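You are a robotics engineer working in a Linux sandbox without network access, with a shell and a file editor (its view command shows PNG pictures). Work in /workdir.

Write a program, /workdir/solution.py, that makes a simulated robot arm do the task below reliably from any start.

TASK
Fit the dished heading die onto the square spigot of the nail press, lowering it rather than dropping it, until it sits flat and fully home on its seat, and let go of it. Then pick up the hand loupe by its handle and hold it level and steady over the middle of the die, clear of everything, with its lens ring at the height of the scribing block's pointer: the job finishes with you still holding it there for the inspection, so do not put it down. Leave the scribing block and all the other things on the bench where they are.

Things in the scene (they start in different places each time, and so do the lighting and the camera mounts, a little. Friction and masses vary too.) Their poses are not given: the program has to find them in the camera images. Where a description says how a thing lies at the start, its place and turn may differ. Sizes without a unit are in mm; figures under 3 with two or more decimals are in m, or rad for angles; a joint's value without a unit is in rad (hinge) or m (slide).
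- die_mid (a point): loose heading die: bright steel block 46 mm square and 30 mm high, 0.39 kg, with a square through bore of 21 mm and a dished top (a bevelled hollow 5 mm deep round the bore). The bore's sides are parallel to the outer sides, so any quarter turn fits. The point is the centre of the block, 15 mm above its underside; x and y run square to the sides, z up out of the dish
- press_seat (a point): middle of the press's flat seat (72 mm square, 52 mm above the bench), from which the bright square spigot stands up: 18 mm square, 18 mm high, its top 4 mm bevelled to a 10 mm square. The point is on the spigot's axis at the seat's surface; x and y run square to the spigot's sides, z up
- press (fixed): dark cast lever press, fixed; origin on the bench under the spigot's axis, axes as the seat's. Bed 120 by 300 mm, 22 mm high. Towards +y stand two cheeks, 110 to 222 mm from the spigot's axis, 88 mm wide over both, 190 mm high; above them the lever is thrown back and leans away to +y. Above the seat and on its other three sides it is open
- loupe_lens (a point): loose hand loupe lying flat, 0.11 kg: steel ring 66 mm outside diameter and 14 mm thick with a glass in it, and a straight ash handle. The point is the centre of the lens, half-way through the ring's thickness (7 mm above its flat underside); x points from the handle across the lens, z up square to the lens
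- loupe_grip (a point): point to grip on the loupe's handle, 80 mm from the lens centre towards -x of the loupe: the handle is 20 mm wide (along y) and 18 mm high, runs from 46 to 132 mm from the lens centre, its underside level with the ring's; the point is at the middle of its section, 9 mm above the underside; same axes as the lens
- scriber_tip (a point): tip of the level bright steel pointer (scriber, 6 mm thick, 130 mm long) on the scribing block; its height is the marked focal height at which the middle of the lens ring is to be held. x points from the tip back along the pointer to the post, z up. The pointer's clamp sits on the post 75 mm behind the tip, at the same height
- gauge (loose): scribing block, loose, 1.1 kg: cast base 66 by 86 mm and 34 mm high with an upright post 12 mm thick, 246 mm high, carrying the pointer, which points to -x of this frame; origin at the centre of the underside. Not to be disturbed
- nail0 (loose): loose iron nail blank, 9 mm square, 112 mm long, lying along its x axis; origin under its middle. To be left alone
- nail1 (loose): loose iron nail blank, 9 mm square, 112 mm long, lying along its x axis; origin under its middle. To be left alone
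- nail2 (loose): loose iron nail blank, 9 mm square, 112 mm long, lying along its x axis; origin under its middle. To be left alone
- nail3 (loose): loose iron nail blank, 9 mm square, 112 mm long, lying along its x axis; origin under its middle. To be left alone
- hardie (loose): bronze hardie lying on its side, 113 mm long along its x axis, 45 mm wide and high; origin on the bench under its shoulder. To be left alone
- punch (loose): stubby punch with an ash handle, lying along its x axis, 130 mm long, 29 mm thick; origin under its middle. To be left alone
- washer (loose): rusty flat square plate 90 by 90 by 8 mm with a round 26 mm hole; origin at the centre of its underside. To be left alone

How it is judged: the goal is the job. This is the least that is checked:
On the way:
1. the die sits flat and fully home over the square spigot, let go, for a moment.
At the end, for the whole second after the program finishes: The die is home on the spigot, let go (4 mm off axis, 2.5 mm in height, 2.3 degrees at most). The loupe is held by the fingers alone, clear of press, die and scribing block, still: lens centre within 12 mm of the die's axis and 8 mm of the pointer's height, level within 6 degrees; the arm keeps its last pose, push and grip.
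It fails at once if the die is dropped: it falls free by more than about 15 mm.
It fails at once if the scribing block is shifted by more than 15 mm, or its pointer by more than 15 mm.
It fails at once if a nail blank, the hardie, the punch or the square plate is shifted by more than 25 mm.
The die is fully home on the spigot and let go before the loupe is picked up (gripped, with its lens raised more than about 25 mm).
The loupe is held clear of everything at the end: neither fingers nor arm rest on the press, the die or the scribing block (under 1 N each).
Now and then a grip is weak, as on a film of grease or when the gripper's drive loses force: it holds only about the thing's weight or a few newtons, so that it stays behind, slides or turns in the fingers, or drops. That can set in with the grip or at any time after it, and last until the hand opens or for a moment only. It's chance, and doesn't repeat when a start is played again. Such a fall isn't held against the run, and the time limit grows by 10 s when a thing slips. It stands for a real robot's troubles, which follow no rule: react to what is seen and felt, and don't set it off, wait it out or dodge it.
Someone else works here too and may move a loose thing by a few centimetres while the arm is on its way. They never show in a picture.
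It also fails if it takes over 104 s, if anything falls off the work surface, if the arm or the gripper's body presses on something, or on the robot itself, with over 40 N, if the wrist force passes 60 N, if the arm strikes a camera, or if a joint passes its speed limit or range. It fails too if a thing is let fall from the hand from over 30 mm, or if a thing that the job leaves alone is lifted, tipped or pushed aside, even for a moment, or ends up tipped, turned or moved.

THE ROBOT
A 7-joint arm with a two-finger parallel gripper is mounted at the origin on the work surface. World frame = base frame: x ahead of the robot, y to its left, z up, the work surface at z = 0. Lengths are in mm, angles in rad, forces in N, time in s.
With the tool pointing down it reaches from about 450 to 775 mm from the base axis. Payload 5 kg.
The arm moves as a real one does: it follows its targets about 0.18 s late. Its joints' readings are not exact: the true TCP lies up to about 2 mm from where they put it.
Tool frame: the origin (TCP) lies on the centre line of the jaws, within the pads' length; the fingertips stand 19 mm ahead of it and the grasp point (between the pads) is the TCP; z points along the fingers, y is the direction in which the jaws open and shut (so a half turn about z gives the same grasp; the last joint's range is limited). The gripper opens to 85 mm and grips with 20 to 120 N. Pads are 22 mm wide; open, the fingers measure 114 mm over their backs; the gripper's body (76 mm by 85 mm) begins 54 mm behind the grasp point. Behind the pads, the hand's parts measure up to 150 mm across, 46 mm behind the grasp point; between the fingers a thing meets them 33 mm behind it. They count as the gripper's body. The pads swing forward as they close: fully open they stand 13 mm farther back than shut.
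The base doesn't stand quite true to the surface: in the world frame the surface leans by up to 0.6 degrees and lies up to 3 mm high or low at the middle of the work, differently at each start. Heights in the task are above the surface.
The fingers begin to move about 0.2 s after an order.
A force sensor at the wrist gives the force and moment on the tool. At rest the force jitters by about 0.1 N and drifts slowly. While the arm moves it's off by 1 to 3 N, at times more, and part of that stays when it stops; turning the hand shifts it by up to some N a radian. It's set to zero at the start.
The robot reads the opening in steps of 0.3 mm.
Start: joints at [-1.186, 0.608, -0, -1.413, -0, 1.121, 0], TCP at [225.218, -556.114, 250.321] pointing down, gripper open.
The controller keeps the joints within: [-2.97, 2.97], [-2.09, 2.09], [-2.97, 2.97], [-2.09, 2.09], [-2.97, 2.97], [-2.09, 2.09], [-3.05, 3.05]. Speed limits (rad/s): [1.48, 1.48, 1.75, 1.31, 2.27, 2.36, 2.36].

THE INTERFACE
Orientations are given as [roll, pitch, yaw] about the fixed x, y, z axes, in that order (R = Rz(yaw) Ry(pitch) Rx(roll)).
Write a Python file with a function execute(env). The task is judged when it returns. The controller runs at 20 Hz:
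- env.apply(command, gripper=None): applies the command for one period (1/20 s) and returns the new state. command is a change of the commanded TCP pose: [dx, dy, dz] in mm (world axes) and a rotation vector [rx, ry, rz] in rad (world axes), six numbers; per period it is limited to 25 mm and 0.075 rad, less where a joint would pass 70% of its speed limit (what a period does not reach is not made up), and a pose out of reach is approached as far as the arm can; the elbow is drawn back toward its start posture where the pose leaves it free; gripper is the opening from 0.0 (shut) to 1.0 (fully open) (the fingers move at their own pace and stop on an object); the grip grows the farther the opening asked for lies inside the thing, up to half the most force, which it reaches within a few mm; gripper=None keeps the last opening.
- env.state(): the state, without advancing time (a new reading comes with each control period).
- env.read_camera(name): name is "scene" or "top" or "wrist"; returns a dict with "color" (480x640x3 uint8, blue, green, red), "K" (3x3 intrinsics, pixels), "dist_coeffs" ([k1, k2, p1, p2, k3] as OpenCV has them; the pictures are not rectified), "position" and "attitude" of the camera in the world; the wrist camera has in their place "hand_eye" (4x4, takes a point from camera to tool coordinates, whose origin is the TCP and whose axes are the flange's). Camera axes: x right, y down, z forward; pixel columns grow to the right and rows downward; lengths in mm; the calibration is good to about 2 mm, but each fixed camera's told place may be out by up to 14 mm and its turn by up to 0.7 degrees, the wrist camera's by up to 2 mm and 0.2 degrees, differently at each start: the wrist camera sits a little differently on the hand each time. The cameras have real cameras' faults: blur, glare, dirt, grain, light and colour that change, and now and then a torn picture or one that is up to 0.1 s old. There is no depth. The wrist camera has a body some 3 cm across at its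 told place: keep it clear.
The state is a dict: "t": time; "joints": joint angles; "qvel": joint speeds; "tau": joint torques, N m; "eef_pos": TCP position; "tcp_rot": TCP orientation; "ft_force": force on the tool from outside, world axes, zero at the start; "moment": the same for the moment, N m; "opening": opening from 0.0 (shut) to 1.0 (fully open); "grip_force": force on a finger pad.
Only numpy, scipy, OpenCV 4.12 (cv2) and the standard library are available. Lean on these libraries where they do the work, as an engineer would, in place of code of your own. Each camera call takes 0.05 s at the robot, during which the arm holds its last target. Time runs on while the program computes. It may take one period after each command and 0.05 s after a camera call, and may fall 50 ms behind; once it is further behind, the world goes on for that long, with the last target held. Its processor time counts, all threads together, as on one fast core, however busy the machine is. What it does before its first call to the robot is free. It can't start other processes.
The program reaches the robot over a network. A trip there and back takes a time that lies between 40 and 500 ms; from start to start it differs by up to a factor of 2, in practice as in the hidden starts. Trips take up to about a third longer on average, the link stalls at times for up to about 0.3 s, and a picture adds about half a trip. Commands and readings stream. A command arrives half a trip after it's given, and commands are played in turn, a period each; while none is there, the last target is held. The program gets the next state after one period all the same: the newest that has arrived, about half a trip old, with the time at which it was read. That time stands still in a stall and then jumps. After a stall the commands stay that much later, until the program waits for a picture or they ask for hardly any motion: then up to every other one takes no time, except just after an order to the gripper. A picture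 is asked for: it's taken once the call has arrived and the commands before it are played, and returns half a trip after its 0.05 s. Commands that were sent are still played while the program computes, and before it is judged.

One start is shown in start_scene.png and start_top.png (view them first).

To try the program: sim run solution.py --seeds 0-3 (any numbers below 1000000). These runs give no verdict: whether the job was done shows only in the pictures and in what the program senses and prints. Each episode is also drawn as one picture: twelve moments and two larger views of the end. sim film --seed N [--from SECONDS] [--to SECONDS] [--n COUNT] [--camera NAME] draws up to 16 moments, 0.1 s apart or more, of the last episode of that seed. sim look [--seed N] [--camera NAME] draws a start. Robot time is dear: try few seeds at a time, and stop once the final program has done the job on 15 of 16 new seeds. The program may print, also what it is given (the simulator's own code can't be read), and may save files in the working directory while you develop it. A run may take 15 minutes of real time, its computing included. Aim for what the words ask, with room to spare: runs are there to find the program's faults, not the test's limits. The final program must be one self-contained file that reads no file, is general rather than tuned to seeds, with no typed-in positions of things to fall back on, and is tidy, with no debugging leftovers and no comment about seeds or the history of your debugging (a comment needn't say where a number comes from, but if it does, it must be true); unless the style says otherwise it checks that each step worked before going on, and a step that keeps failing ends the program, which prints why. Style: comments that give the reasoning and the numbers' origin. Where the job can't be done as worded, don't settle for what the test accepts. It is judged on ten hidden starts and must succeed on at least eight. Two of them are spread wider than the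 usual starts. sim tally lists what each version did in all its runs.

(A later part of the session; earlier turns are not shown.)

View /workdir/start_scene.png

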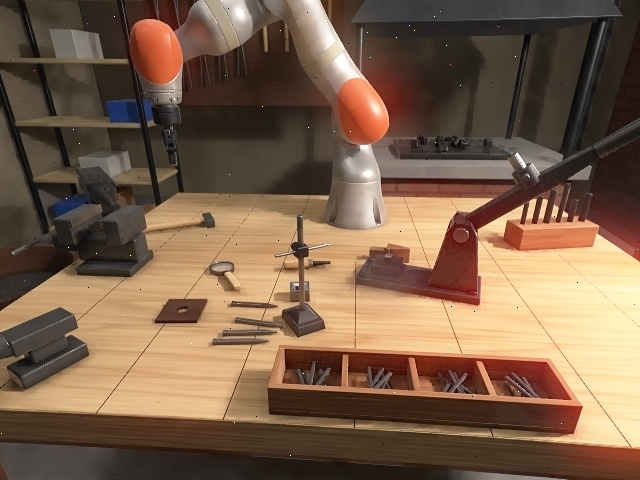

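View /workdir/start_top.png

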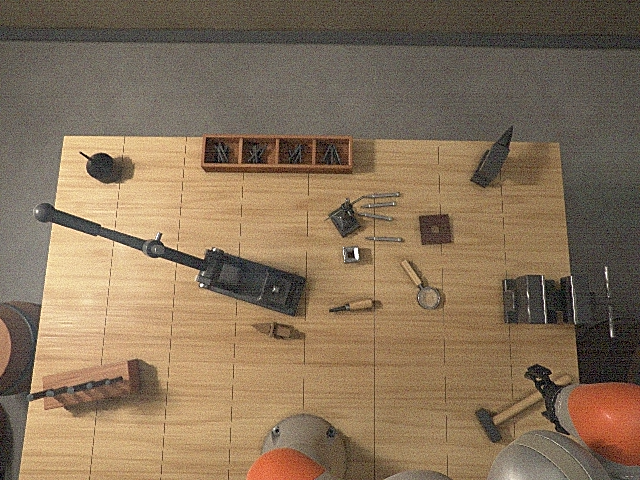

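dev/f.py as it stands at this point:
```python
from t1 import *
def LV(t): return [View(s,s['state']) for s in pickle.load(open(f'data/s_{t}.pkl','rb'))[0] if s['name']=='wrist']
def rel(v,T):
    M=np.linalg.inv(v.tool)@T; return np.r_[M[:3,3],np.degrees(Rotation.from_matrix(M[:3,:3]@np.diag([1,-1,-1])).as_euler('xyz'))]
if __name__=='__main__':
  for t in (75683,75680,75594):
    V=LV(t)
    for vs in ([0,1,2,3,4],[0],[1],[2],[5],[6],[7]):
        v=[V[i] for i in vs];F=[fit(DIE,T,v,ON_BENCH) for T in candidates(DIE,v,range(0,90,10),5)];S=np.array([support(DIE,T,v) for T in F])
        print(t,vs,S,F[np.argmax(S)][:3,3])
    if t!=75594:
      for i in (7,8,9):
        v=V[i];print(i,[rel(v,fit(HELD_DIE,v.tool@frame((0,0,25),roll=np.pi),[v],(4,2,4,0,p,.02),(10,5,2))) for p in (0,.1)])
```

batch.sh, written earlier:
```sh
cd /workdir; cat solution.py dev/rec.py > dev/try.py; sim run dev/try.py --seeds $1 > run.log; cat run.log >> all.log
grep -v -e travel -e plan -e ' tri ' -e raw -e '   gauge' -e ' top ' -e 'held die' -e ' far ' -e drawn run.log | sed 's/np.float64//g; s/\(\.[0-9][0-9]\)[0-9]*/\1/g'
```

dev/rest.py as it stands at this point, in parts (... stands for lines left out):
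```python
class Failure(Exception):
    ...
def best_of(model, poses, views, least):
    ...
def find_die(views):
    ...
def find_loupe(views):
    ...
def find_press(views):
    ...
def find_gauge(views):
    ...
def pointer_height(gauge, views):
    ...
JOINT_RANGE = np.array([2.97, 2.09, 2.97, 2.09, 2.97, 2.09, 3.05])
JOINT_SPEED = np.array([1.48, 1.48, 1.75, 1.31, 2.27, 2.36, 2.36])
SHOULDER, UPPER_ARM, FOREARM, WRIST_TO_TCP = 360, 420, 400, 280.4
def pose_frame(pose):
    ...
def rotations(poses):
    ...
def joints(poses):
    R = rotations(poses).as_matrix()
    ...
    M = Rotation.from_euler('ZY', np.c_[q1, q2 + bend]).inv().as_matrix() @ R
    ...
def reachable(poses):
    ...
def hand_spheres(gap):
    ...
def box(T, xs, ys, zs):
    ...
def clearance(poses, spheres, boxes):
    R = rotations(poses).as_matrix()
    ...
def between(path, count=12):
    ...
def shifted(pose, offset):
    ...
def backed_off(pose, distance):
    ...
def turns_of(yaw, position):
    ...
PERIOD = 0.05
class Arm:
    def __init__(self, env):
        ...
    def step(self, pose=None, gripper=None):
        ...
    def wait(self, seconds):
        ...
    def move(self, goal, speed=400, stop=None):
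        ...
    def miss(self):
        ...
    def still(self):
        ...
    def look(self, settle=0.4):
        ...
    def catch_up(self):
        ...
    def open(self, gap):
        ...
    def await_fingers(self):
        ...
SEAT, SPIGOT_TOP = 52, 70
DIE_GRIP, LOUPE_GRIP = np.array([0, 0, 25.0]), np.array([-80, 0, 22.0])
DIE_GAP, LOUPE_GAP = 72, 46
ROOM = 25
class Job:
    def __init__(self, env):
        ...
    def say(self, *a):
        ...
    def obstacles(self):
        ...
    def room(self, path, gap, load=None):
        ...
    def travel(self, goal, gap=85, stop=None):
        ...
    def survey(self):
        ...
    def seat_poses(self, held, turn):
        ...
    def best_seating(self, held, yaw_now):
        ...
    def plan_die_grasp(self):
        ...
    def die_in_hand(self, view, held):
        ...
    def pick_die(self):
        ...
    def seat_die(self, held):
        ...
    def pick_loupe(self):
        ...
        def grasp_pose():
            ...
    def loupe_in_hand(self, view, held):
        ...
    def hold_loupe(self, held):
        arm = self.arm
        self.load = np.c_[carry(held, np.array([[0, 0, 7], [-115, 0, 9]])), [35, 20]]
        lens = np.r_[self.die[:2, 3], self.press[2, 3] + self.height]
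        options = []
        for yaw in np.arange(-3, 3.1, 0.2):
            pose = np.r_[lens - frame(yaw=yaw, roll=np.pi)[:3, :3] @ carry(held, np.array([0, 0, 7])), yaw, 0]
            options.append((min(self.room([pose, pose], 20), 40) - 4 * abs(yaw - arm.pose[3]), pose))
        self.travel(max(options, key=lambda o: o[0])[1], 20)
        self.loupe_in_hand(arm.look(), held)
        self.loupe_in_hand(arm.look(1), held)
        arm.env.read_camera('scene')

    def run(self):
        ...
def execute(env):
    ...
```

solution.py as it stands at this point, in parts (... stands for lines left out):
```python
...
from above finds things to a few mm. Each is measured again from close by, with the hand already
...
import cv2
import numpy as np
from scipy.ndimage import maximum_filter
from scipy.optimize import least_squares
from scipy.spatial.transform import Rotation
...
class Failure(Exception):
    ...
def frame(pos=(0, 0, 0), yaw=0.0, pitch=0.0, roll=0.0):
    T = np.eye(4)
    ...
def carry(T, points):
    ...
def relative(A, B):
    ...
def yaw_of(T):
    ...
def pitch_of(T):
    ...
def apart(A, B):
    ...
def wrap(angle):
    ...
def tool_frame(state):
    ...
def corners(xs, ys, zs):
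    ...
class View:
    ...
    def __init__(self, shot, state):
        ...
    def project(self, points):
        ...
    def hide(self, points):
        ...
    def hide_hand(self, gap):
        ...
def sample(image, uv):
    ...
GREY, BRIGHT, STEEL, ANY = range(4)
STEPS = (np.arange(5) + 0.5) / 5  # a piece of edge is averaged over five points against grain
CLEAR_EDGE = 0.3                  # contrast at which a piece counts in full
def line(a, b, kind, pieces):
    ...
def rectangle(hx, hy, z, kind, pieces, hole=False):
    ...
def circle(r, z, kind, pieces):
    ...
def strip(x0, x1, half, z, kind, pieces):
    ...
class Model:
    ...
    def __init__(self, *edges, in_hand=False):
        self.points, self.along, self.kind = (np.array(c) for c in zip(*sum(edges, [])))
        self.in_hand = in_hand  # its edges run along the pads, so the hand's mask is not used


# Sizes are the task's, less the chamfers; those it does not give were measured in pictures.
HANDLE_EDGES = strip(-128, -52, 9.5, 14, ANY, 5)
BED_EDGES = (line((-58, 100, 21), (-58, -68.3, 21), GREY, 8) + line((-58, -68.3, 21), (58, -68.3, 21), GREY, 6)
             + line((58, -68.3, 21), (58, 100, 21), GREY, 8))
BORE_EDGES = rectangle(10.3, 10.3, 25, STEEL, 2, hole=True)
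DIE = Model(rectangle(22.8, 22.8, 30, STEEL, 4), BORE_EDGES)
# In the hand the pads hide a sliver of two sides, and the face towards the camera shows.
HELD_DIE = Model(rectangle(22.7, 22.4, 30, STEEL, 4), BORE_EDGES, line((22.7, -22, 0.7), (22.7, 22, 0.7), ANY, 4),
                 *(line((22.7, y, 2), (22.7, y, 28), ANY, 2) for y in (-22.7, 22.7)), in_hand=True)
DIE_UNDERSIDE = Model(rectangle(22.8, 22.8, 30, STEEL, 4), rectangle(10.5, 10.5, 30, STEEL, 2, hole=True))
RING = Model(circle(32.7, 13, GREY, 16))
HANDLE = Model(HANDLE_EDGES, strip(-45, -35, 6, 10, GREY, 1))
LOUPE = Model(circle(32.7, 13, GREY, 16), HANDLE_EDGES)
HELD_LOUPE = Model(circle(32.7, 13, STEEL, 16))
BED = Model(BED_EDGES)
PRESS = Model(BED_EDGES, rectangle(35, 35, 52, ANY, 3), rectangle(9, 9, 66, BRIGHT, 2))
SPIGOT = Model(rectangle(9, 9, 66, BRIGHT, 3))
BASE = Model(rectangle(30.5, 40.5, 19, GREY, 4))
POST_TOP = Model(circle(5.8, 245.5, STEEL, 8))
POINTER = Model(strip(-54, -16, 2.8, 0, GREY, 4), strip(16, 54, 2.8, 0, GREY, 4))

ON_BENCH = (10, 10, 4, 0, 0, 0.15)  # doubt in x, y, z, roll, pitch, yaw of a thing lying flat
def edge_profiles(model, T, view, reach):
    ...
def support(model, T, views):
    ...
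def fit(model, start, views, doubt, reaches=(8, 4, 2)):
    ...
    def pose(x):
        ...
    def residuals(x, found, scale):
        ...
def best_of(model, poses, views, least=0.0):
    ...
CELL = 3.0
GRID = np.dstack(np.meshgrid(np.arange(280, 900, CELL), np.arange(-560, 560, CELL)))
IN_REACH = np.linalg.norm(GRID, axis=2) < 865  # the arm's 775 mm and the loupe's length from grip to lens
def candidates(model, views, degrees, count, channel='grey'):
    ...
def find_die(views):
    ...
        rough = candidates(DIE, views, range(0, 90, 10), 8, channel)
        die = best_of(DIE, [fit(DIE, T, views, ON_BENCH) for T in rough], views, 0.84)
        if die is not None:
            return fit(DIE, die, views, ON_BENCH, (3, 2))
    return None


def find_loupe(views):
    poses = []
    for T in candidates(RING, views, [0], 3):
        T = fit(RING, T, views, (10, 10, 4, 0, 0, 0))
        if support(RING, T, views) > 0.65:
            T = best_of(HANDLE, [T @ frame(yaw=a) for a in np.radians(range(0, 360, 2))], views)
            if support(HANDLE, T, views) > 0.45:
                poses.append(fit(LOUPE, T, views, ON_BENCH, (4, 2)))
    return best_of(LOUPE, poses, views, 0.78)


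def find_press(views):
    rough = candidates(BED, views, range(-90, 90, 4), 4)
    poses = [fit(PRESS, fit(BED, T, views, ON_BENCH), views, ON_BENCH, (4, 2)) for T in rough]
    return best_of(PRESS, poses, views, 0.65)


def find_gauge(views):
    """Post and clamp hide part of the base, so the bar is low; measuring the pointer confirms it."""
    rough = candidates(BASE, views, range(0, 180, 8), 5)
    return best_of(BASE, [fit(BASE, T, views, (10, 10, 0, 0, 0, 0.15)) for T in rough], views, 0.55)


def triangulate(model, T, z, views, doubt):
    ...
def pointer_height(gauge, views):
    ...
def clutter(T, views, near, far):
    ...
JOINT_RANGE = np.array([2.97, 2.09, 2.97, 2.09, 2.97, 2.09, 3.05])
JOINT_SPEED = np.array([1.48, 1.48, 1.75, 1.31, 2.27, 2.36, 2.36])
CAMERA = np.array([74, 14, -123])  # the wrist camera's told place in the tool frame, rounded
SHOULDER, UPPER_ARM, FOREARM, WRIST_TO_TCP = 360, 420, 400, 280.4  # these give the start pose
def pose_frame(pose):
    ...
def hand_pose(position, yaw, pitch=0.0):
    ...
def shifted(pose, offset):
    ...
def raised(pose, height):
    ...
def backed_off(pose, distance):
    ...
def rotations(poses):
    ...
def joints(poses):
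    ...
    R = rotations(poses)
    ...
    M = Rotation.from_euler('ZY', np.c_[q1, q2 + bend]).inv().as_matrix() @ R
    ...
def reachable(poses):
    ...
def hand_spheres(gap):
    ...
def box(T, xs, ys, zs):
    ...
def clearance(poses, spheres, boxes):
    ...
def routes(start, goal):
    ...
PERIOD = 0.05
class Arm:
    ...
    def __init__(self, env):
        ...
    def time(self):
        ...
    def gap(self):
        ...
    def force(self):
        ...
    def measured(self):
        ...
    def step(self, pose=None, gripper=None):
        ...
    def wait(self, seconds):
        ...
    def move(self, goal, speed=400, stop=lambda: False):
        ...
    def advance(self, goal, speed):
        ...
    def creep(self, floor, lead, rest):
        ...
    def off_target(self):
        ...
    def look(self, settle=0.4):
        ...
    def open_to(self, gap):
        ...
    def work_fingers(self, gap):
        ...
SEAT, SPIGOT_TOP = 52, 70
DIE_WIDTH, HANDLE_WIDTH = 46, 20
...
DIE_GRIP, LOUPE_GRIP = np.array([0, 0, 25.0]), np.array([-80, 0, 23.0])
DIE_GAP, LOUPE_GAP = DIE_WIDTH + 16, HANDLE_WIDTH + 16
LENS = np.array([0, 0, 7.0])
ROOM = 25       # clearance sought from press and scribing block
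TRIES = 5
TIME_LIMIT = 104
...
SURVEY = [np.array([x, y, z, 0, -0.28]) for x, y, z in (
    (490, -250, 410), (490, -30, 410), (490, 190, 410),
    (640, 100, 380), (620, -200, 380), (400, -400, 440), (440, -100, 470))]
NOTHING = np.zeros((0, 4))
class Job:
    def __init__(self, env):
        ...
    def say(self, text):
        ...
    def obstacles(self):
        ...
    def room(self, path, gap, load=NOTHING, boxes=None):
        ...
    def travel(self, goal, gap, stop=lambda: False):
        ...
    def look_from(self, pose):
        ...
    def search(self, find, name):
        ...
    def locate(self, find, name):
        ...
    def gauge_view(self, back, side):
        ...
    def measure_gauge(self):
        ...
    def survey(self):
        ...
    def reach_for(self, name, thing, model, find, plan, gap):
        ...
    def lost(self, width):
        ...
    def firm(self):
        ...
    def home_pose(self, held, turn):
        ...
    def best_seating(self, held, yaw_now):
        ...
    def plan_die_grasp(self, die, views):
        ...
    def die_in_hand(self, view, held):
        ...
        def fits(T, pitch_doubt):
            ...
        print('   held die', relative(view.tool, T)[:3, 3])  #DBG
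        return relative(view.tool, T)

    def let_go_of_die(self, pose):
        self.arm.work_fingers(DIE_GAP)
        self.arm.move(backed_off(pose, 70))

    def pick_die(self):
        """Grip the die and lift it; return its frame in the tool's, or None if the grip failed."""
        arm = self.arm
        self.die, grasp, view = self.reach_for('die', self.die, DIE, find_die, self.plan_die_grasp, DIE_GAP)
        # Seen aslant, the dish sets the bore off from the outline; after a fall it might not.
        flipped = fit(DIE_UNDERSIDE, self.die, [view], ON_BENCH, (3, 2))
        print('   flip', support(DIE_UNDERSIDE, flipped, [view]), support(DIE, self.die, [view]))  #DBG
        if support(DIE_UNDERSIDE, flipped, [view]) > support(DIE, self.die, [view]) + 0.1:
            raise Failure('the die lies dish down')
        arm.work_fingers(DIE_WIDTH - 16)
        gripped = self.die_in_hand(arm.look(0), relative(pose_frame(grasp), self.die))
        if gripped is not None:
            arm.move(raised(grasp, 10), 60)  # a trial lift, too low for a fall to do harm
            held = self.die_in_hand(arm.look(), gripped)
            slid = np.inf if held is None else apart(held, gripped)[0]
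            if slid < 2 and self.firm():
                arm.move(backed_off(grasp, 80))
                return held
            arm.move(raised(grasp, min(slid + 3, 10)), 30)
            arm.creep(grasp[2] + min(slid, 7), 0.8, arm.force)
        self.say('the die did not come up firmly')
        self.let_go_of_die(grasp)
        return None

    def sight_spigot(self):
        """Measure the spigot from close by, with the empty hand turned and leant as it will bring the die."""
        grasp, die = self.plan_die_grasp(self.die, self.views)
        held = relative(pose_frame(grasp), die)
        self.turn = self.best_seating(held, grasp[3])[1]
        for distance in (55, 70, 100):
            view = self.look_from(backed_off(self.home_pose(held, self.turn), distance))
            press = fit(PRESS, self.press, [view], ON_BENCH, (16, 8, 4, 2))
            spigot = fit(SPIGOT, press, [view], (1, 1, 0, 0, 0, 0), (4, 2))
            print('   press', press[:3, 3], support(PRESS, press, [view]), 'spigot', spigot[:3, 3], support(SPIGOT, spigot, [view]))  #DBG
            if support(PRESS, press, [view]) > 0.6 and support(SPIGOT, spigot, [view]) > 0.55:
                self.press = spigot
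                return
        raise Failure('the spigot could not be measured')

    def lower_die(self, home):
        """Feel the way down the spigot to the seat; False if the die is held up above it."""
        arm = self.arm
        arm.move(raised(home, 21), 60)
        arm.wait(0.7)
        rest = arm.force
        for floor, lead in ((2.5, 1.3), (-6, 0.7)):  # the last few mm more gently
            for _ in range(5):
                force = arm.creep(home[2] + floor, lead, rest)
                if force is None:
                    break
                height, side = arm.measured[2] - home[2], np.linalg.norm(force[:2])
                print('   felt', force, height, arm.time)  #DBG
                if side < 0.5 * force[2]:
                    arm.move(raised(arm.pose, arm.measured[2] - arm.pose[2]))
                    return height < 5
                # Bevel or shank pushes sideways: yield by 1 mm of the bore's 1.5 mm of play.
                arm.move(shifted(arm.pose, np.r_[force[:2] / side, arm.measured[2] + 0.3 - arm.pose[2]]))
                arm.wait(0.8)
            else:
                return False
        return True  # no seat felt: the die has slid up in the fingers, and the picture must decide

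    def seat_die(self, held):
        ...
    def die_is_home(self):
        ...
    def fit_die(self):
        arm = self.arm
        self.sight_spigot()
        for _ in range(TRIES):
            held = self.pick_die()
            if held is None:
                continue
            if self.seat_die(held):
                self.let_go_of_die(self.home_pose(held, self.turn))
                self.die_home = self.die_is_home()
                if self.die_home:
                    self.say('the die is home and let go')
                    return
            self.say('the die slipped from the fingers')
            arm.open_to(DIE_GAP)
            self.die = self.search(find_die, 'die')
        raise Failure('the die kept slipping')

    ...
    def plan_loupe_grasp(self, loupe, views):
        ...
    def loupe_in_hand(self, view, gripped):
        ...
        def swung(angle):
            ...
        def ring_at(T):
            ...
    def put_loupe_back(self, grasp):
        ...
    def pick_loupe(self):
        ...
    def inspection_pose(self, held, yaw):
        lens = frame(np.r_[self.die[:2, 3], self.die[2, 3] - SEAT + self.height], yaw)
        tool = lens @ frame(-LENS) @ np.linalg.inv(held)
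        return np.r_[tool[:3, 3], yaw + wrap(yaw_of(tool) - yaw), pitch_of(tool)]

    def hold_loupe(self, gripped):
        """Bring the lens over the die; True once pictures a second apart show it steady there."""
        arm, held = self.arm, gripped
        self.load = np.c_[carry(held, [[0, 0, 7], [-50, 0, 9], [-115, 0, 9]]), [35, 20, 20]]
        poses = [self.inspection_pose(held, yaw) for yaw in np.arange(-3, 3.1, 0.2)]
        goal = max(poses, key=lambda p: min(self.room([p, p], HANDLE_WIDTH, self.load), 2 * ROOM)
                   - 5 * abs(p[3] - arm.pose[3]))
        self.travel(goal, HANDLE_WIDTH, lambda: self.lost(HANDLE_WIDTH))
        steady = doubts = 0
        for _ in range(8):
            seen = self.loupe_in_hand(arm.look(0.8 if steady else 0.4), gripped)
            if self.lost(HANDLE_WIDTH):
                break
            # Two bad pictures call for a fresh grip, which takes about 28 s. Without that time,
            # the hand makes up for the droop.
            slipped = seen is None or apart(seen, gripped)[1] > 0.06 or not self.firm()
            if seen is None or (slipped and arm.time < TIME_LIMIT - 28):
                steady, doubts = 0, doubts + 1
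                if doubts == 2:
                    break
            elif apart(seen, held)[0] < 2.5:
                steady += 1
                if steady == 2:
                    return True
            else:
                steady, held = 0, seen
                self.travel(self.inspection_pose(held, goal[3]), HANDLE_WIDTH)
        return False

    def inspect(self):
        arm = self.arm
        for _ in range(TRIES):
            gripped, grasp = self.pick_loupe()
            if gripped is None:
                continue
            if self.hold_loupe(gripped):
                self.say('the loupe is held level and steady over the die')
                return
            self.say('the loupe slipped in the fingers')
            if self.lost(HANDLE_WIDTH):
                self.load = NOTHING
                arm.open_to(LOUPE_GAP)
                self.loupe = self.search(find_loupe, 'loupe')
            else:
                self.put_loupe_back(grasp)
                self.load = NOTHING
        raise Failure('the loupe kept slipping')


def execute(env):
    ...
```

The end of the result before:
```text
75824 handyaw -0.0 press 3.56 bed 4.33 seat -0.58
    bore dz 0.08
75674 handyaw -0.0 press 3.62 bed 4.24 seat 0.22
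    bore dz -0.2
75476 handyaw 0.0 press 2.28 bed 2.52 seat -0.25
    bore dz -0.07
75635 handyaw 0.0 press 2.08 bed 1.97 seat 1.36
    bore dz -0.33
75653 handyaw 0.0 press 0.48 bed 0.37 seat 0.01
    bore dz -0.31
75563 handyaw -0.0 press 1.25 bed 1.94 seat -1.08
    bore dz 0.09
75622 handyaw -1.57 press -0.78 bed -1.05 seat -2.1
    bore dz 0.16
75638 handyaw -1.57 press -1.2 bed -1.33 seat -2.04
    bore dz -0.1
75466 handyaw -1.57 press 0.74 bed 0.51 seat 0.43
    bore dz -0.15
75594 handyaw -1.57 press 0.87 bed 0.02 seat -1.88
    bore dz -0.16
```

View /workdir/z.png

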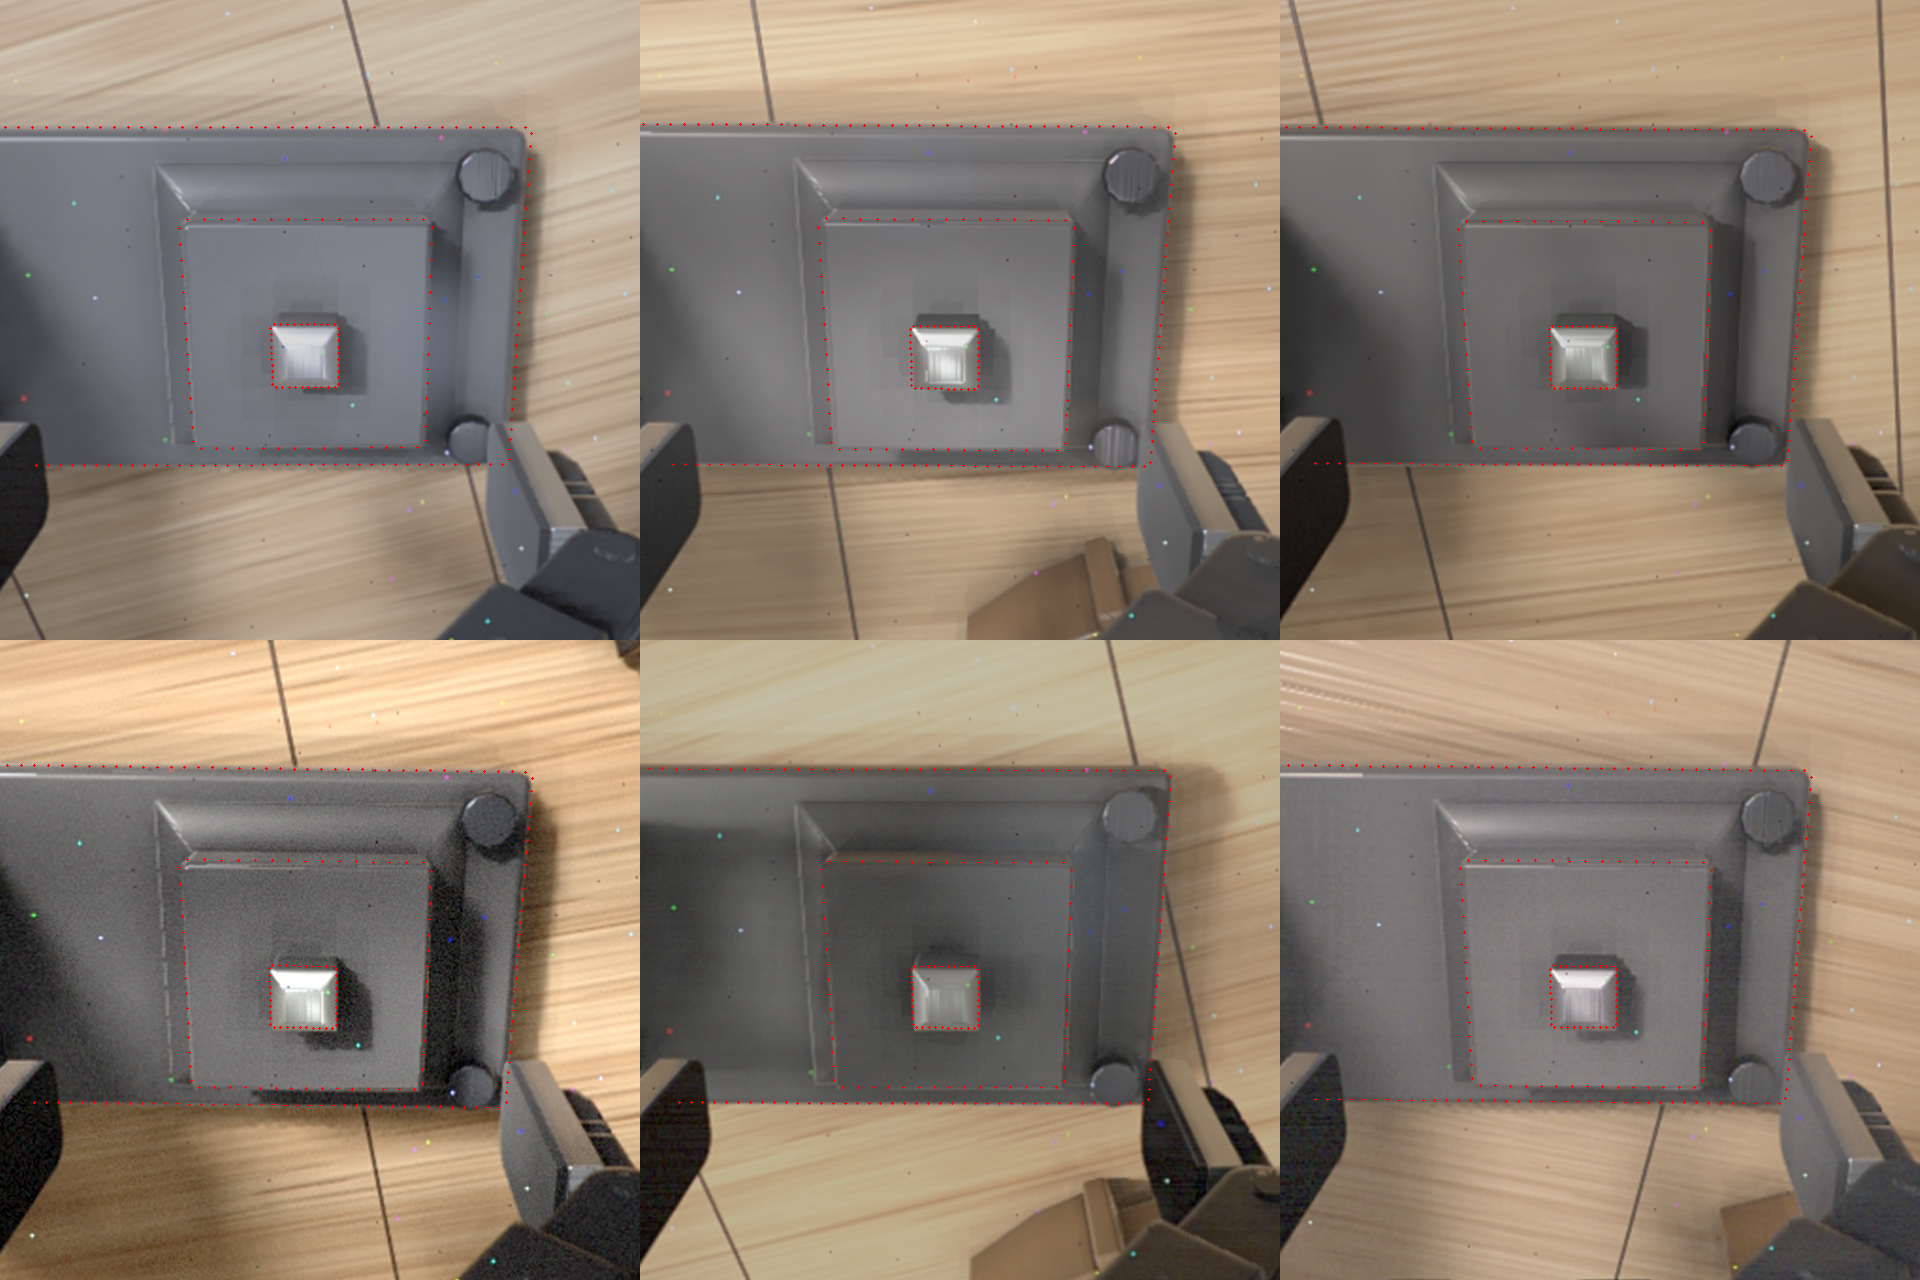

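```bash
cd /workdir; cat > dev/p2.py <<'E'
from f import *
D={75824:((472.3,247.7,4.7),-.29,-3.53),75674:((493,153.4,5.56),-.1,-3.53),75476:((561.1,313.9,4.29),-.16,-2.27),75635:((643.7,213.5,3.12),-.2,-2.09),75653:((529.3,79.3,-4.16),-.3,-.48),75563:((495.8,250.3,-.66),.21,-1.26),75622:((531.6,225.9,1.54),-.22,.76),75638:((462.1,158.2,-.75),.16,1.22),75466:((492.4,200.3,-1.01),.15,-.74),75594:((521.5,74.1,.77),-.25,-.91)}
for t,(p,y,r) in D.items():
    V=LV(t);v=[V[5]];T=fit(PRESS,frame(p,y),v,ON_BENCH,(8,4,2));z=p[2]+r
    eye=relative(T,V[5].eye)[:3,3]
    away=[e for e in BED_EDGES if np.cross(e[1][0],[0,0,1])@(eye-e[0][0])<-25]
    o=[]
    for h in (35,34.7):
        M=Model(away,rectangle(h,h,52,ANY,3),rectangle(9,9,66,BRIGHT,2));F=fit(M,T,v,ON_BENCH,(5,3,2));S=fit(SPIGOT,F,v,(1,1,0,0,0,0),(4,2))
        o+=[F[2,3]-z,*relative(F,S)[:2,3],support(M,F,v)]
    print(t,len(away),np.array(o))
E
python3 dev/p2.py
```

```text
75824 14 [ 0.49  0.17 -0.36  0.97  1.04  0.17 -0.41  0.98]
75674 14 [ 1.4   0.02  0.13  0.86  2.12 -0.03  0.09  0.86]
75476 14 [-0.45  0.11 -0.11  0.93  0.06  0.07 -0.12  0.92]
75635 14 [-1.78 -0.08 -0.03  0.94 -1.82  0.03  0.01  0.92]
75653 14 [-0.62 -0.2  -0.12  0.89 -0.89 -0.25  0.07  0.9 ]
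75563 14 [-1.14 -0.27  0.12  0.92 -0.24 -0.31  0.02  0.92]
75622 16 [-1.   -1.08 -0.33  0.92 -0.96 -0.99 -0.18  0.93]
75638 16 [-1.53  0.25 -0.04  0.96 -1.27  0.27  0.02  0.96]
75466 16 [ 0.35  0.71 -0.18  0.89  0.62  0.74 -0.15  0.88]
75594 16 [-0.05  0.61 -0.06  0.93 -0.    0.61 -0.05  0.93]
```

```bash
cd /workdir; python3 - <<'E'
exec(open('dev/ed.py').read())
B("DIE_UNDERSIDE = ","RING = ","")
R("DIE = Model(rectangle(22.8, 22.8, 30, STEEL, 4), BORE_EDGES)","RIM_EDGES = rectangle(22.8, 22.8, 30, STEEL, 4)\nSEAT_EDGES = rectangle(34.8, 34.8, 52, ANY, 3) + rectangle(9, 9, 66, BRIGHT, 2)\nDIE = Model(RIM_EDGES, BORE_EDGES)")
R("PRESS = Model(BED_EDGES, rectangle(35, 35, 52, ANY, 3), rectangle(9, 9, 66, BRIGHT, 2))","PRESS = Model(BED_EDGES, SEAT_EDGES)")
R("def find_loupe",'''def dish_is_up(die, view):
    """The bore begins 5 mm below the rim on the dished side, level with it on the other."""
    rim = fit(Model(RIM_EDGES), die, [view], ON_BENCH, (3, 2))
    bore = fit(Model(BORE_EDGES), rim, [view], (0, 0, 4, 0, 0, 0), (8, 4, 2))
    return bore[2, 3] - rim[2, 3] < 3


def find_loupe''')
R("def find_gauge",'''def measure_spigot(press, view):
    """The press's frame from one close view, centred on the spigot itself; None if it is unclear.

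    The bed's sides slope, and where one faces the camera its foot would be taken for its top.
    """
    press = fit(PRESS, press, [view], ON_BENCH, (16, 8, 4))
    eye = relative(press, view.eye)[:3, 3]
    model = Model([e for e in BED_EDGES if np.cross(e[1][0], [0, 0, 1]) @ (eye - e[0][0]) < -25], SEAT_EDGES)
    press = fit(model, press, [view], ON_BENCH, (5, 3, 2))
    spigot = fit(SPIGOT, press, [view], (1, 1, 0, 0, 0, 0), (4, 2))
    print('   press', press[:3, 3], support(model, press, [view]), 'spigot', spigot[:3, 3], support(SPIGOT, spigot, [view]))  #DBG
    return spigot if min(support(model, press, [view]), support(SPIGOT, spigot, [view])) > 0.55 else None


def find_gauge''')
B("            press = fit(PRESS, self.press, [view], ON_BENCH, (16, 8, 4, 2))","        raise Failure('the spigot could",'''            press = measure_spigot(self.press, view)
            if press is not None:
                self.press = press
                return
''')
B("        # Seen aslant, the dish","        arm.work_fingers(DIE_WIDTH - 16)",'''        print('   dish', dish_is_up(self.die, view))  #DBG
        if has_fallen and not dish_is_up(self.die, view):
            raise Failure('the die has fallen dish down')
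''')
R("def pick_die(self):","def pick_die(self, has_fallen):")
R('''        self.sight_spigot()
        for _ in range(TRIES):
            held = self.pick_die()''','''        self.sight_spigot()
        has_fallen = False
        for _ in range(TRIES):
            held = self.pick_die(has_fallen)''')
R('''            arm.open_to(DIE_GAP)
            self.die = self.search''','''            has_fallen = True
            arm.open_to(DIE_GAP)
            self.die = self.search''')
R("((2.5, 1.3), (-6, 0.7))","((3.2, 1.3), (-6, 0.7))")
R('''                    return height < 5
''','''                    if height < 5:
                        self.press = frame((0, 0, height)) @ self.press  # touch tells the height best
                    return height < 5
''')
B("        steady = doubts = 0","    def inspect(",'''        doubts, before = 0, None
        for _ in range(10):
            seen = self.loupe_in_hand(arm.look(0.4 if before is None else 0.9), gripped)
            if self.lost(HANDLE_WIDTH):
                break
            # The hand can make up for a droop that has stopped. A large one, or a weak grip, calls
            # for a fresh grip if two pictures agree and the 30 s that it takes are left.
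            slipping = seen is None or apart(seen, gripped)[1] > 0.25 or not self.firm()
            if seen is None or (slipping and arm.time < TIME_LIMIT - 30):
                doubts, before = doubts + 1, None
                if doubts == 2:
                    break
            elif apart(seen, held)[0] > 2.5:
                held, before = seen, None
                self.travel(self.inspection_pose(held, goal[3]), HANDLE_WIDTH)
            elif before is not None and apart(seen, before)[0] < 0.6:
                return True
            else:
                before = seen
        return False

''')
W()
E
sed -i "s/-e 'held die' //; s/-e ' far ' //" dev/batch.sh; sed -i "s/-e drawn/-e drawn -e 'held die' -e ' far ' -e '   die ' -e '   loupe '/" dev/batch.sh; sh dev/batch.sh 17-22
```

```text
seed 17: ran (48.43 s, 0.94 s of it while the program computed)
  peaks (forces smoothed over 0.04 s; joint_speed as a share of its limit): {'wrist_N': 18.53, 'joint_speed': 0.49}
  printed:
     10.7 s  all found; the pointer is 176.3 mm above the bench
       press [554.93 171.36   4.49  -0.09   0.96]
       press [553.74 171.1    4.53] 0.93 spigot [553.81 170.21   4.53] 0.79
       dish True
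       felt [-0.91 -0.82  5.75] -1.44 32.02
       seated [0.18 0.2  0.69] 1.0
     34.6 s  the die is home and let go
       flat [80.16 -0.43 23.38] 1.0
       held loupe [80.07 -0.77 24.35] 0.01 1.0 18.20 58.61
       held loupe [80.37 -0.19 22.99] -0.00 0.99 18.20 58.62
       held loupe [80.39 -0.18 22.95] -0.00 0.99 18.20 58.62
     46.8 s  the loupe is held level and steady over the die
    tag 75588 pictures 19
seed 18: ran (51.91 s, 1.0 s of it while the program computed)
  peaks (forces smoothed over 0.04 s; joint_speed as a share of its limit): {'wrist_N': 12.23, 'joint_speed': 0.48}; upsets: ['die was moved 35 mm at 15.5 s']
  printed:
     11.7 s  all found; the pointer is 182.7 mm above the bench
       press [606.87 226.94   5.3   -0.27   0.81]
       press [606.98 227.02   2.45] 0.99 spigot [606.68 226.96   2.45] 0.98
       dish True
       felt [-0.86 -0.81  6.7 ] 0.34 34.17
       seated [0.31 0.06 1.29] 1.0
     36.9 s  the die is home and let go
       flat [80.23 -0.03 23.86] 1.0
       held loupe [80.51 -0.15 24.27] 0.00 1.0 18.20 58.61
       held loupe [80.29  0.05 24.22] 0.00 1.0 18.20 58.62
       held loupe [80.29  0.05 24.18] 0.00 1.0 18.20 58.62
     50.1 s  the loupe is held level and steady over the die
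    tag 75597 pictures 19
seed 19: ran (57.86 s, 1.07 s of it while the program computed)
  peaks (forces smoothed over 0.04 s; joint_speed as a share of its limit): {'wrist_N': 14.85, 'joint_speed': 0.51}
  printed:
     10.4 s  all found; the pointer is 170.4 mm above the bench
       press [454.02 249.02   0.8   -0.28   0.96]
       press [453.24 245.72   0.99] 0.97 spigot [452.45 245.2    0.99] 0.93
       dish True
       felt [-0.68 -0.57  5.63] -0.53 36.70
       seated [-0.11 -0.09  0.54] 1.0
     39.4 s  the die is home and let go
       flat [79.95 -0.4  23.61] 1.0
       held loupe [79.83 -0.32 24.09] 0.00 1.0 18.47 58.56
       held loupe [80.13 -0.63 23.19] -0.00 1.0 18.47 58.61
       held loupe [80.14 -0.63 23.17] -0.00 1.0 18.47 58.61
     56.1 s  the loupe is held level and steady over the die
    tag 75433 pictures 20
seed 20: ran (53.73 s, 1.02 s of it while the program computed)
  peaks (forces smoothed over 0.04 s; joint_speed as a share of its limit): {'wrist_N': 19.08, 'joint_speed': 0.47}; upsets: ['die was moved 26 mm at 12.5 s']
  printed:
     10.8 s  all found; the pointer is 186.1 mm above the bench
       press [547.78  65.32  -0.29  -0.     0.99]
       press [545.    64.97  -1.44] 0.98 spigot [544.78  65.13  -1.44] 1.0
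       dish True
       felt [-0.49  0.18  5.27] 1.63 32.55
       seated [-0.27  0.11  2.01] 1.0
     35.1 s  the die is home and let go
       flat [80.32 -0.01 23.67] 1.0
       held loupe [80.36  0.12 24.5 ] 0.00 1.0 18.47 58.62
       held loupe [80.04  0.03 23.53] -0.00 1.0 18.47 58.63
       held loupe [79.96  0.07 23.86] 0.00 1.0 18.47 58.63
     52.0 s  the loupe is held level and steady over the die
    tag 75761 pictures 19
seed 21: ran (58.47 s, 1.11 s of it while the program computed)
  peaks (forces smoothed over 0.04 s; joint_speed as a share of its limit): {'wrist_N': 21.91, 'joint_speed': 0.48}
  printed:
     11.1 s  all found; the pointer is 162.8 mm above the bench
       press [465.47  65.13   3.08  -0.26   0.96]
       press [463.93  62.78   2.34] 0.98 spigot [464.01  62.43   2.34] 0.91
       dish True
     21.4 s  the die did not come up firmly
       dish True
       felt [-0.33 -0.25  5.56] 0.96 42.11
       seated [-0.12  0.17  0.58] 0.95
     44.8 s  the die is home and let go
       flat [80.29 -0.02 23.88] 1.0
       held loupe [80.25 -0.48 25.27] 0.01 1.0 18.47 58.61
       held loupe [80.16  0.15 24.63] 0.00 1.0 18.47 58.63
       held loupe [80.13  0.17 24.61] 0.00 1.0 18.47 58.62
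     56.7 s  the loupe is held level and steady over the die
    tag 75589 pictures 23
seed 22: ran (59.17 s, 1.21 s of it while the program computed)
  peaks (forces smoothed over 0.04 s; joint_speed as a share of its limit): {'wrist_N': 13.37, 'joint_speed': 0.53}
  printed:
     11.2 s  all found; the pointer is 170.2 mm above the bench
       press [619.52 219.35  -4.6    0.08   0.97]
       press [616.   217.53  -4.16] 1.0 spigot [616.42 217.5   -4.16] 0.99
       dish True
     22.4 s  the die did not come up firmly
       dish True
       felt [-1.19 -0.29  5.97] 1.00 41.20
       seated [-0.06 -0.08  1.01] 1.0
     43.9 s  the die is home and let go
       flat [79.83 -0.2  24.14] 1.0
       held loupe [79.8  -0.28 24.41] 0.00 1.0 18.47 58.60
       held loupe [80.06 -0.06 23.69] -0.00 1.0 18.47 58.62
       held loupe [80.08 -0.01 23.55] -0.00 1.0 18.47 58.62
     57.5 s  the loupe is held level and steady over the die
    tag 75526 pictures 23
6 run
```

```bash
cd /workdir; grep -B4 "die did not" all.log | grep -e raw -e did | sed 's/\(\.[0-9][0-9]\)[0-9]*/\1/g'; cat > dev/sc2.py <<'E'
exec(open('dev/sc.py').read().split('ims=[]')[0])
import re
txt=open('all.log').read();ims=[]
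for t in sys.argv[1:]:
    blk=[b for b in txt.split('\nseed ') if 'tag '+t in b][-1]
    h=float(re.search(r'pointer is ([\d.]+)',blk).group(1))
    V=LV(t);w=V[-1]
    ring=fit(HELD_LOUPE,w.tool@frame((80,0,24),roll=np.pi),[w],(5,2,5,0,0,0),(12,6,2))
    sp=np.array(re.findall(r'spigot \[(.*?)\]',blk)[-1].split(),float);py=float(re.search(r'press \[(.*?)\]\n',blk).group(1).split()[3])
    die=fit(DIE,frame(sp+[0,0,52],py),[w],(4,4,0,0,0,.1))
    print(t,'lens off die axis',(ring[:2,3]-die[:2,3]),'support',round(support(DIE,die,[w]),2))
    s,v=scene(t)
    # align on the die alone, then draw the ring where the pointer's height says it should be
    sc=max((support(DIE,frame((0,y,z))@die,[v])+support(PRESS,frame((0,y,z-52))@die,[v]),y,z) for y in np.arange(-28,29,1.) for z in np.arange(-28,29,1.))
    D=frame((0,sc[1],sc[2]))@die
    im=cv2.undistort(s['color'],s['K'],s['dist_coeffs']);c=v.project(carry(D,[0,0,65]));k=6
    im=cv2.warpAffine(im,np.array([[k,0,240-k*c[0]],[0,k,300-k*c[1]]]),(480,600),flags=cv2.INTER_CUBIC)
    pts=np.vstack([carry(D,DIE.points.reshape(-1,3)[::2])]+[carry(D@frame((0,0,h-52)),Model(circle(33,z,0,8)).points.reshape(-1,3)) for z in (7,-7)])
    for p in (v.project(pts)-c)*k+[240,300]: cv2.circle(im,tuple(np.rint(p).astype(int)),1,(0,0,255),-1)
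    ims.append(im)
cv2.imwrite('z.png',mont(ims,4))
E
python3 dev/sc2.py 75588 75597 75433 75761 75589 75526 75824 75674
```

View /workdir/z.png

```text
       held die raw [ 0.88  0.59 23.53] -0.00 0.93 45.51 14.90
       held die raw [ 1.09  0.63 33.05] -0.00 0.96 45.51 14.91
     22.2 s  the die did not come up firmly
       held die raw [ 0.04 -0.09 24.57] 0.00 0.96 45.24 32.63
       held die raw [ 0.11 -0.03 34.23] 0.00 1.0 44.98 32.64
     21.4 s  the die did not come up firmly
       held die raw [ 0.14  0.29 24.55] 0.00 0.97 45.24 28.09
       held die raw [-1.16  0.59 32.02] 0.06 0.96 44.98 28.09
     22.4 s  the die did not come up firmly
75588 lens off die axis [0.67 0.04] support 1.0
75597 lens off die axis [ 0.36 -0.06] support 0.92
75433 lens off die axis [1.59 1.23] support 1.0
75761 lens off die axis [2.1  2.86] support 1.0
75589 lens off die axis [ 0.9  -3.14] support 0.99
75526 lens off die axis [-1.13 -1.35] support 1.0
75824 lens off die axis [1.7  1.35] support 0.96
75674 lens off die axis [1.61 1.13] support 1.0
```

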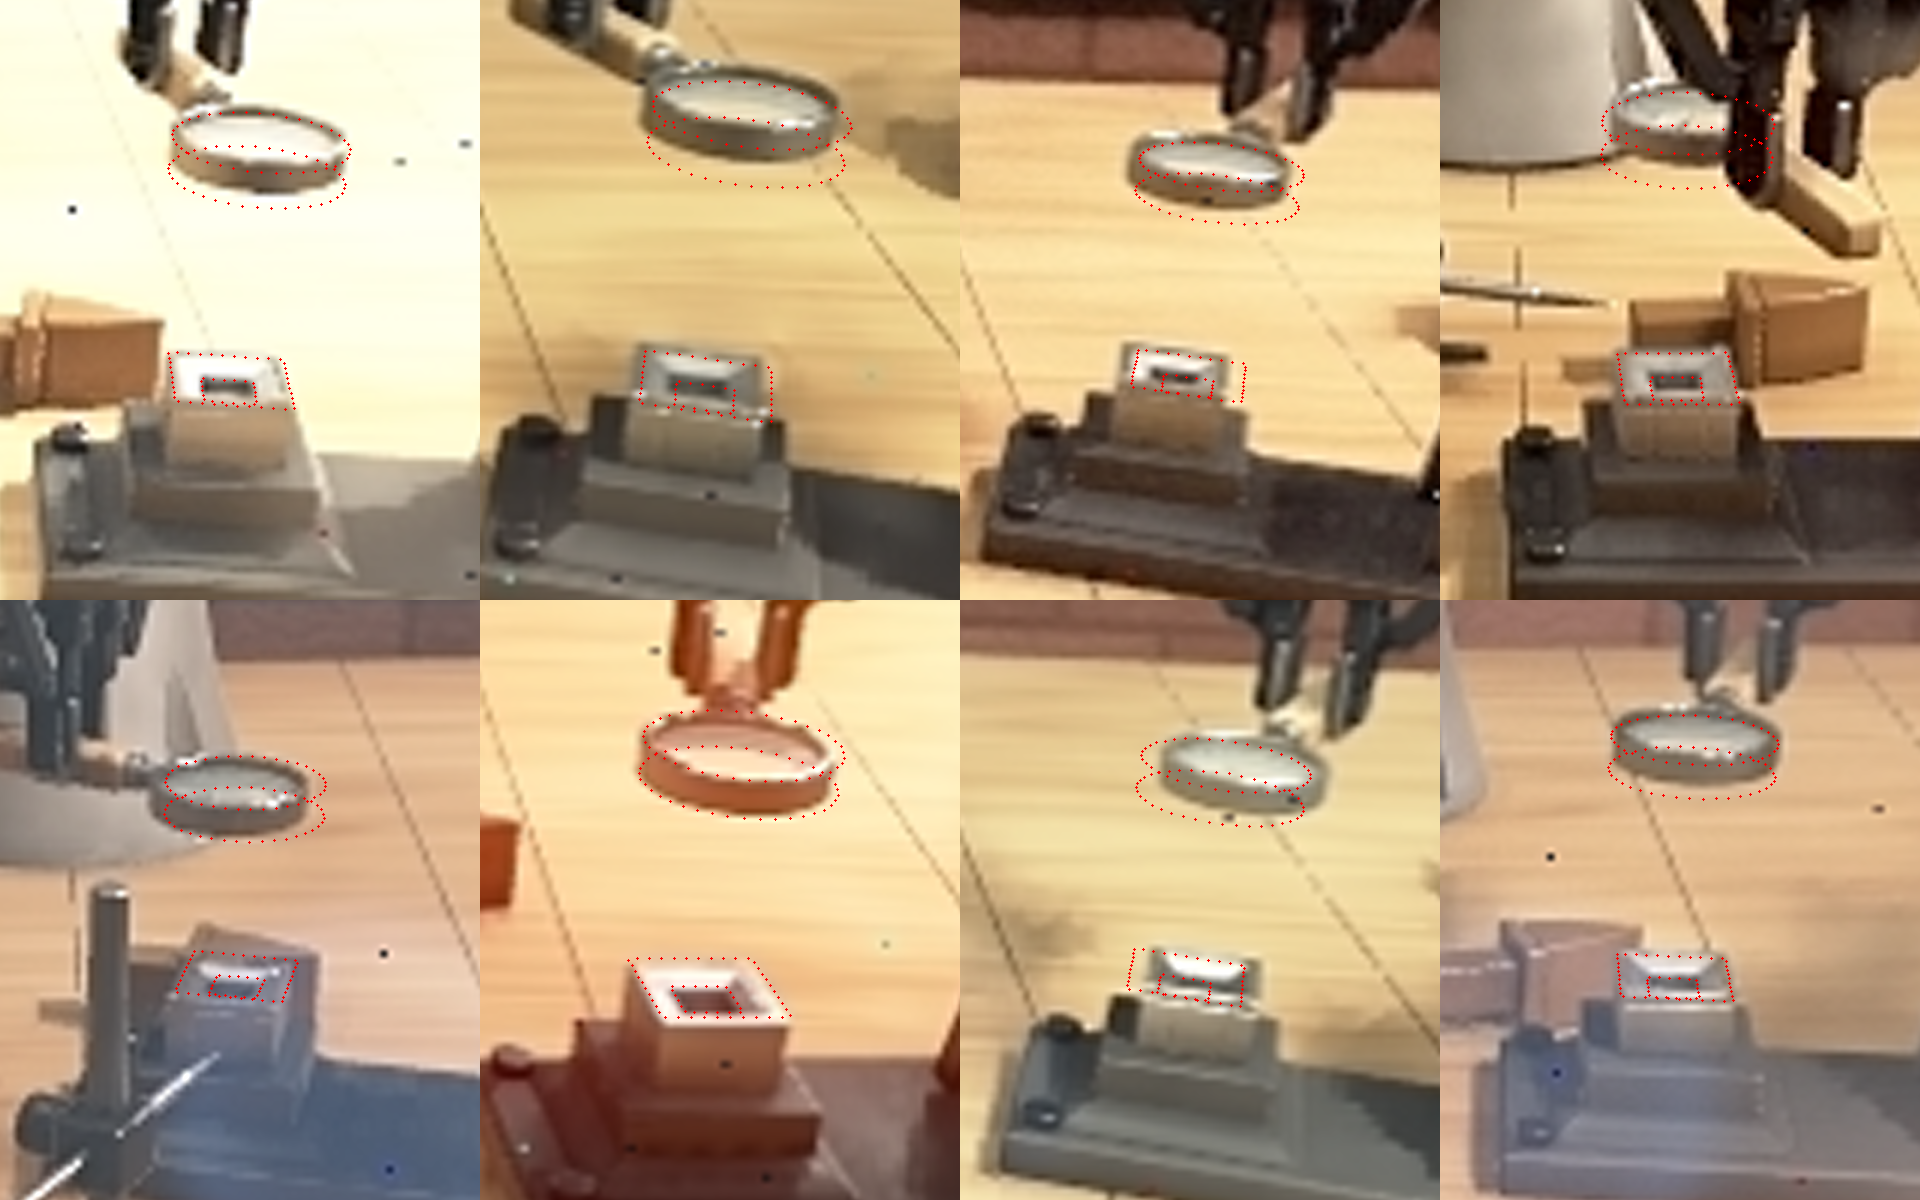

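```bash
cd /workdir; cat > dev/touch.py <<'E'

_hold = Job.hold_loupe
def hold(self, gripped):
    if not _hold(self, gripped): return False
    arm = self.arm; goal = arm.pose.copy()
    def touch(z_expected):
        arm.move(np.r_[arm.pose[:2], z_expected + 9, arm.pose[3:]], 80); arm.wait(1.0)
        rest = arm.force
        while arm.pose[2] > z_expected - 10 and (arm.force - rest)[2] < 0.9:
            arm.step(raised(arm.pose, -0.1))
        z = arm.measured[2]; arm.move(raised(arm.pose, 40)); return z
    z = touch(goal[2] - self.height + 89)
    print('TOUCH lens above bench %.1f, wanted %.1f, diff %.1f' % (goal[2] - z + 89, self.height, goal[2] - z + 89 - self.height))
    opts = []
    for s in (-1, 1):
        c = carry(self.gauge, [62 * s, 0, self.height + 30])
        for yaw in np.arange(-2, 2, .2):
            T = frame(c, yaw) @ frame(-LENS) @ np.linalg.inv(gripped)
            p = np.r_[T[:3, 3], yaw, pitch_of(T)]
            opts.append((min(self.room([p, raised(p, -30)], 20), 22) - abs(yaw - goal[3]), p))
    p = max(opts, key=lambda o: o[0])[1]
    self.travel(p, 20)
    z = touch(p[2] - 30 + 10)
    print('TOUCH pointer: hold is %.1f above it in the robot frame; gauge z %.1f press z %.1f' % (goal[2] - (z - 10), self.gauge[2, 3], self.press[2, 3]), 'pointer abs error %.1f' % (p[2] - 20 - z))
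    return True
Job.hold_loupe = hold
E
cat solution.py dev/touch.py > dev/touchtest.py; sim run dev/touchtest.py --seeds 17,18,20,12 | grep -e TOUCH -e '^seed.*ran' -e stopped -e seated -e flat -e Error
```

```text
seed 17: ran (69.23 s, 1.07 s of it while the program computed)
       seated [0.19231498 0.13334895 0.71968626] 1.0
       flat [80.13194854 -0.39403506 23.37834741] 1.0
       flat [80.13658556 -0.51481646 23.73513669] 0.998772144317627
    TOUCH lens above bench 177.8, wanted 176.2, diff 1.6
     67.7 s  stopped: there is no clear way to the next pose
seed 18: ran (82.88 s, 1.12 s of it while the program computed)
       seated [0.13225952 0.04610149 1.30914571] 0.9966762065887451
       flat [ 8.02518248e+01 -3.07224709e-02  2.40115085e+01] 1.0
       flat [80.45570539  0.09277111 24.2101037 ] 1.0
       flat [80.44623384 -0.1076134  24.36608161] 1.0
    TOUCH lens above bench 186.2, wanted 182.8, diff 3.5
     81.3 s  stopped: there is no clear way to the next pose
seed 20: ran (63.96 s, 0.97 s of it while the program computed)
       seated [-0.35647058 -0.08644971  1.86429721] 1.0
       flat [ 8.03273651e+01 -1.57147641e-02  2.37023653e+01] 1.0
    TOUCH lens above bench 190.6, wanted 186.0, diff 4.6
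     62.4 s  stopped: there is no clear way to the next pose
seed 12: ran (62.16 s, 1.0 s of it while the program computed)
       seated [-0.20569494  0.23274473  1.19693215] 1.0
       flat [8.02714767e+01 2.58927928e-02 2.41160291e+01] 1.0
    TOUCH lens above bench 175.3, wanted 171.8, diff 3.5
     60.6 s  stopped: there is no clear way to the next pose
```

```bash
cd /workdir; python3 - <<'E'
exec(open('dev/ed.py').read())
R("circle(32.7, 13,","circle(32.35, 13,")
R("self.die[2, 3] - SEAT + self.height","self.press[2, 3] + self.height")
W()
t=open('dev/touch.py').read()
t=t.replace("self.travel(p, 20)","self.travel(np.r_[p[:2], 300, p[3:]], 20); arm.move(p, 150)")
open('dev/touch.py','w').write(t)
E
cat solution.py dev/touch.py > dev/touchtest.py; sim run dev/touchtest.py --seeds 17,20,14,1 | grep -e TOUCH -e '^seed.*ran' -e stopped  -e flat -e Error
```

```text
seed 17: ran (75.86 s, 1.02 s of it while the program computed)
       flat [80.12806415 -0.2647846  23.67307459] 0.9985687136650085
    TOUCH lens above bench 176.9, wanted 176.5, diff 0.4
    TOUCH pointer: hold is 3.5 above it in the robot frame; gauge z 0.6 press z 3.1 pointer abs error 1.0
seed 20: ran (71.46 s, 1.02 s of it while the program computed)
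       flat [80.42848135 -0.08274231 24.22242356] 1.0
    TOUCH lens above bench 187.2, wanted 186.1, diff 1.1
    TOUCH pointer: hold is 0.5 above it in the robot frame; gauge z -1.1 press z 0.0 pointer abs error -0.6
seed 14: ran (77.84 s, 1.14 s of it while the program computed)
       flat [80.1400744   0.44613614 24.27124494] 1.0
       flat [8.01486138e+01 6.52184302e-02 2.43732198e+01] 1.0
    TOUCH lens above bench 164.0, wanted 163.7, diff 0.3
    TOUCH pointer: hold is 1.3 above it in the robot frame; gauge z -4.2 press z -2.0 pointer abs error -0.8
seed 1: ran (74.92 s, 0.97 s of it while the program computed)
       flat [80.1190048  -1.03108394 23.9916539 ] 1.0
    TOUCH lens above bench 159.4, wanted 158.8, diff 0.6
    TOUCH pointer: hold is 2.5 above it in the robot frame; gauge z -3.4 press z -0.7 pointer abs error -0.2
```

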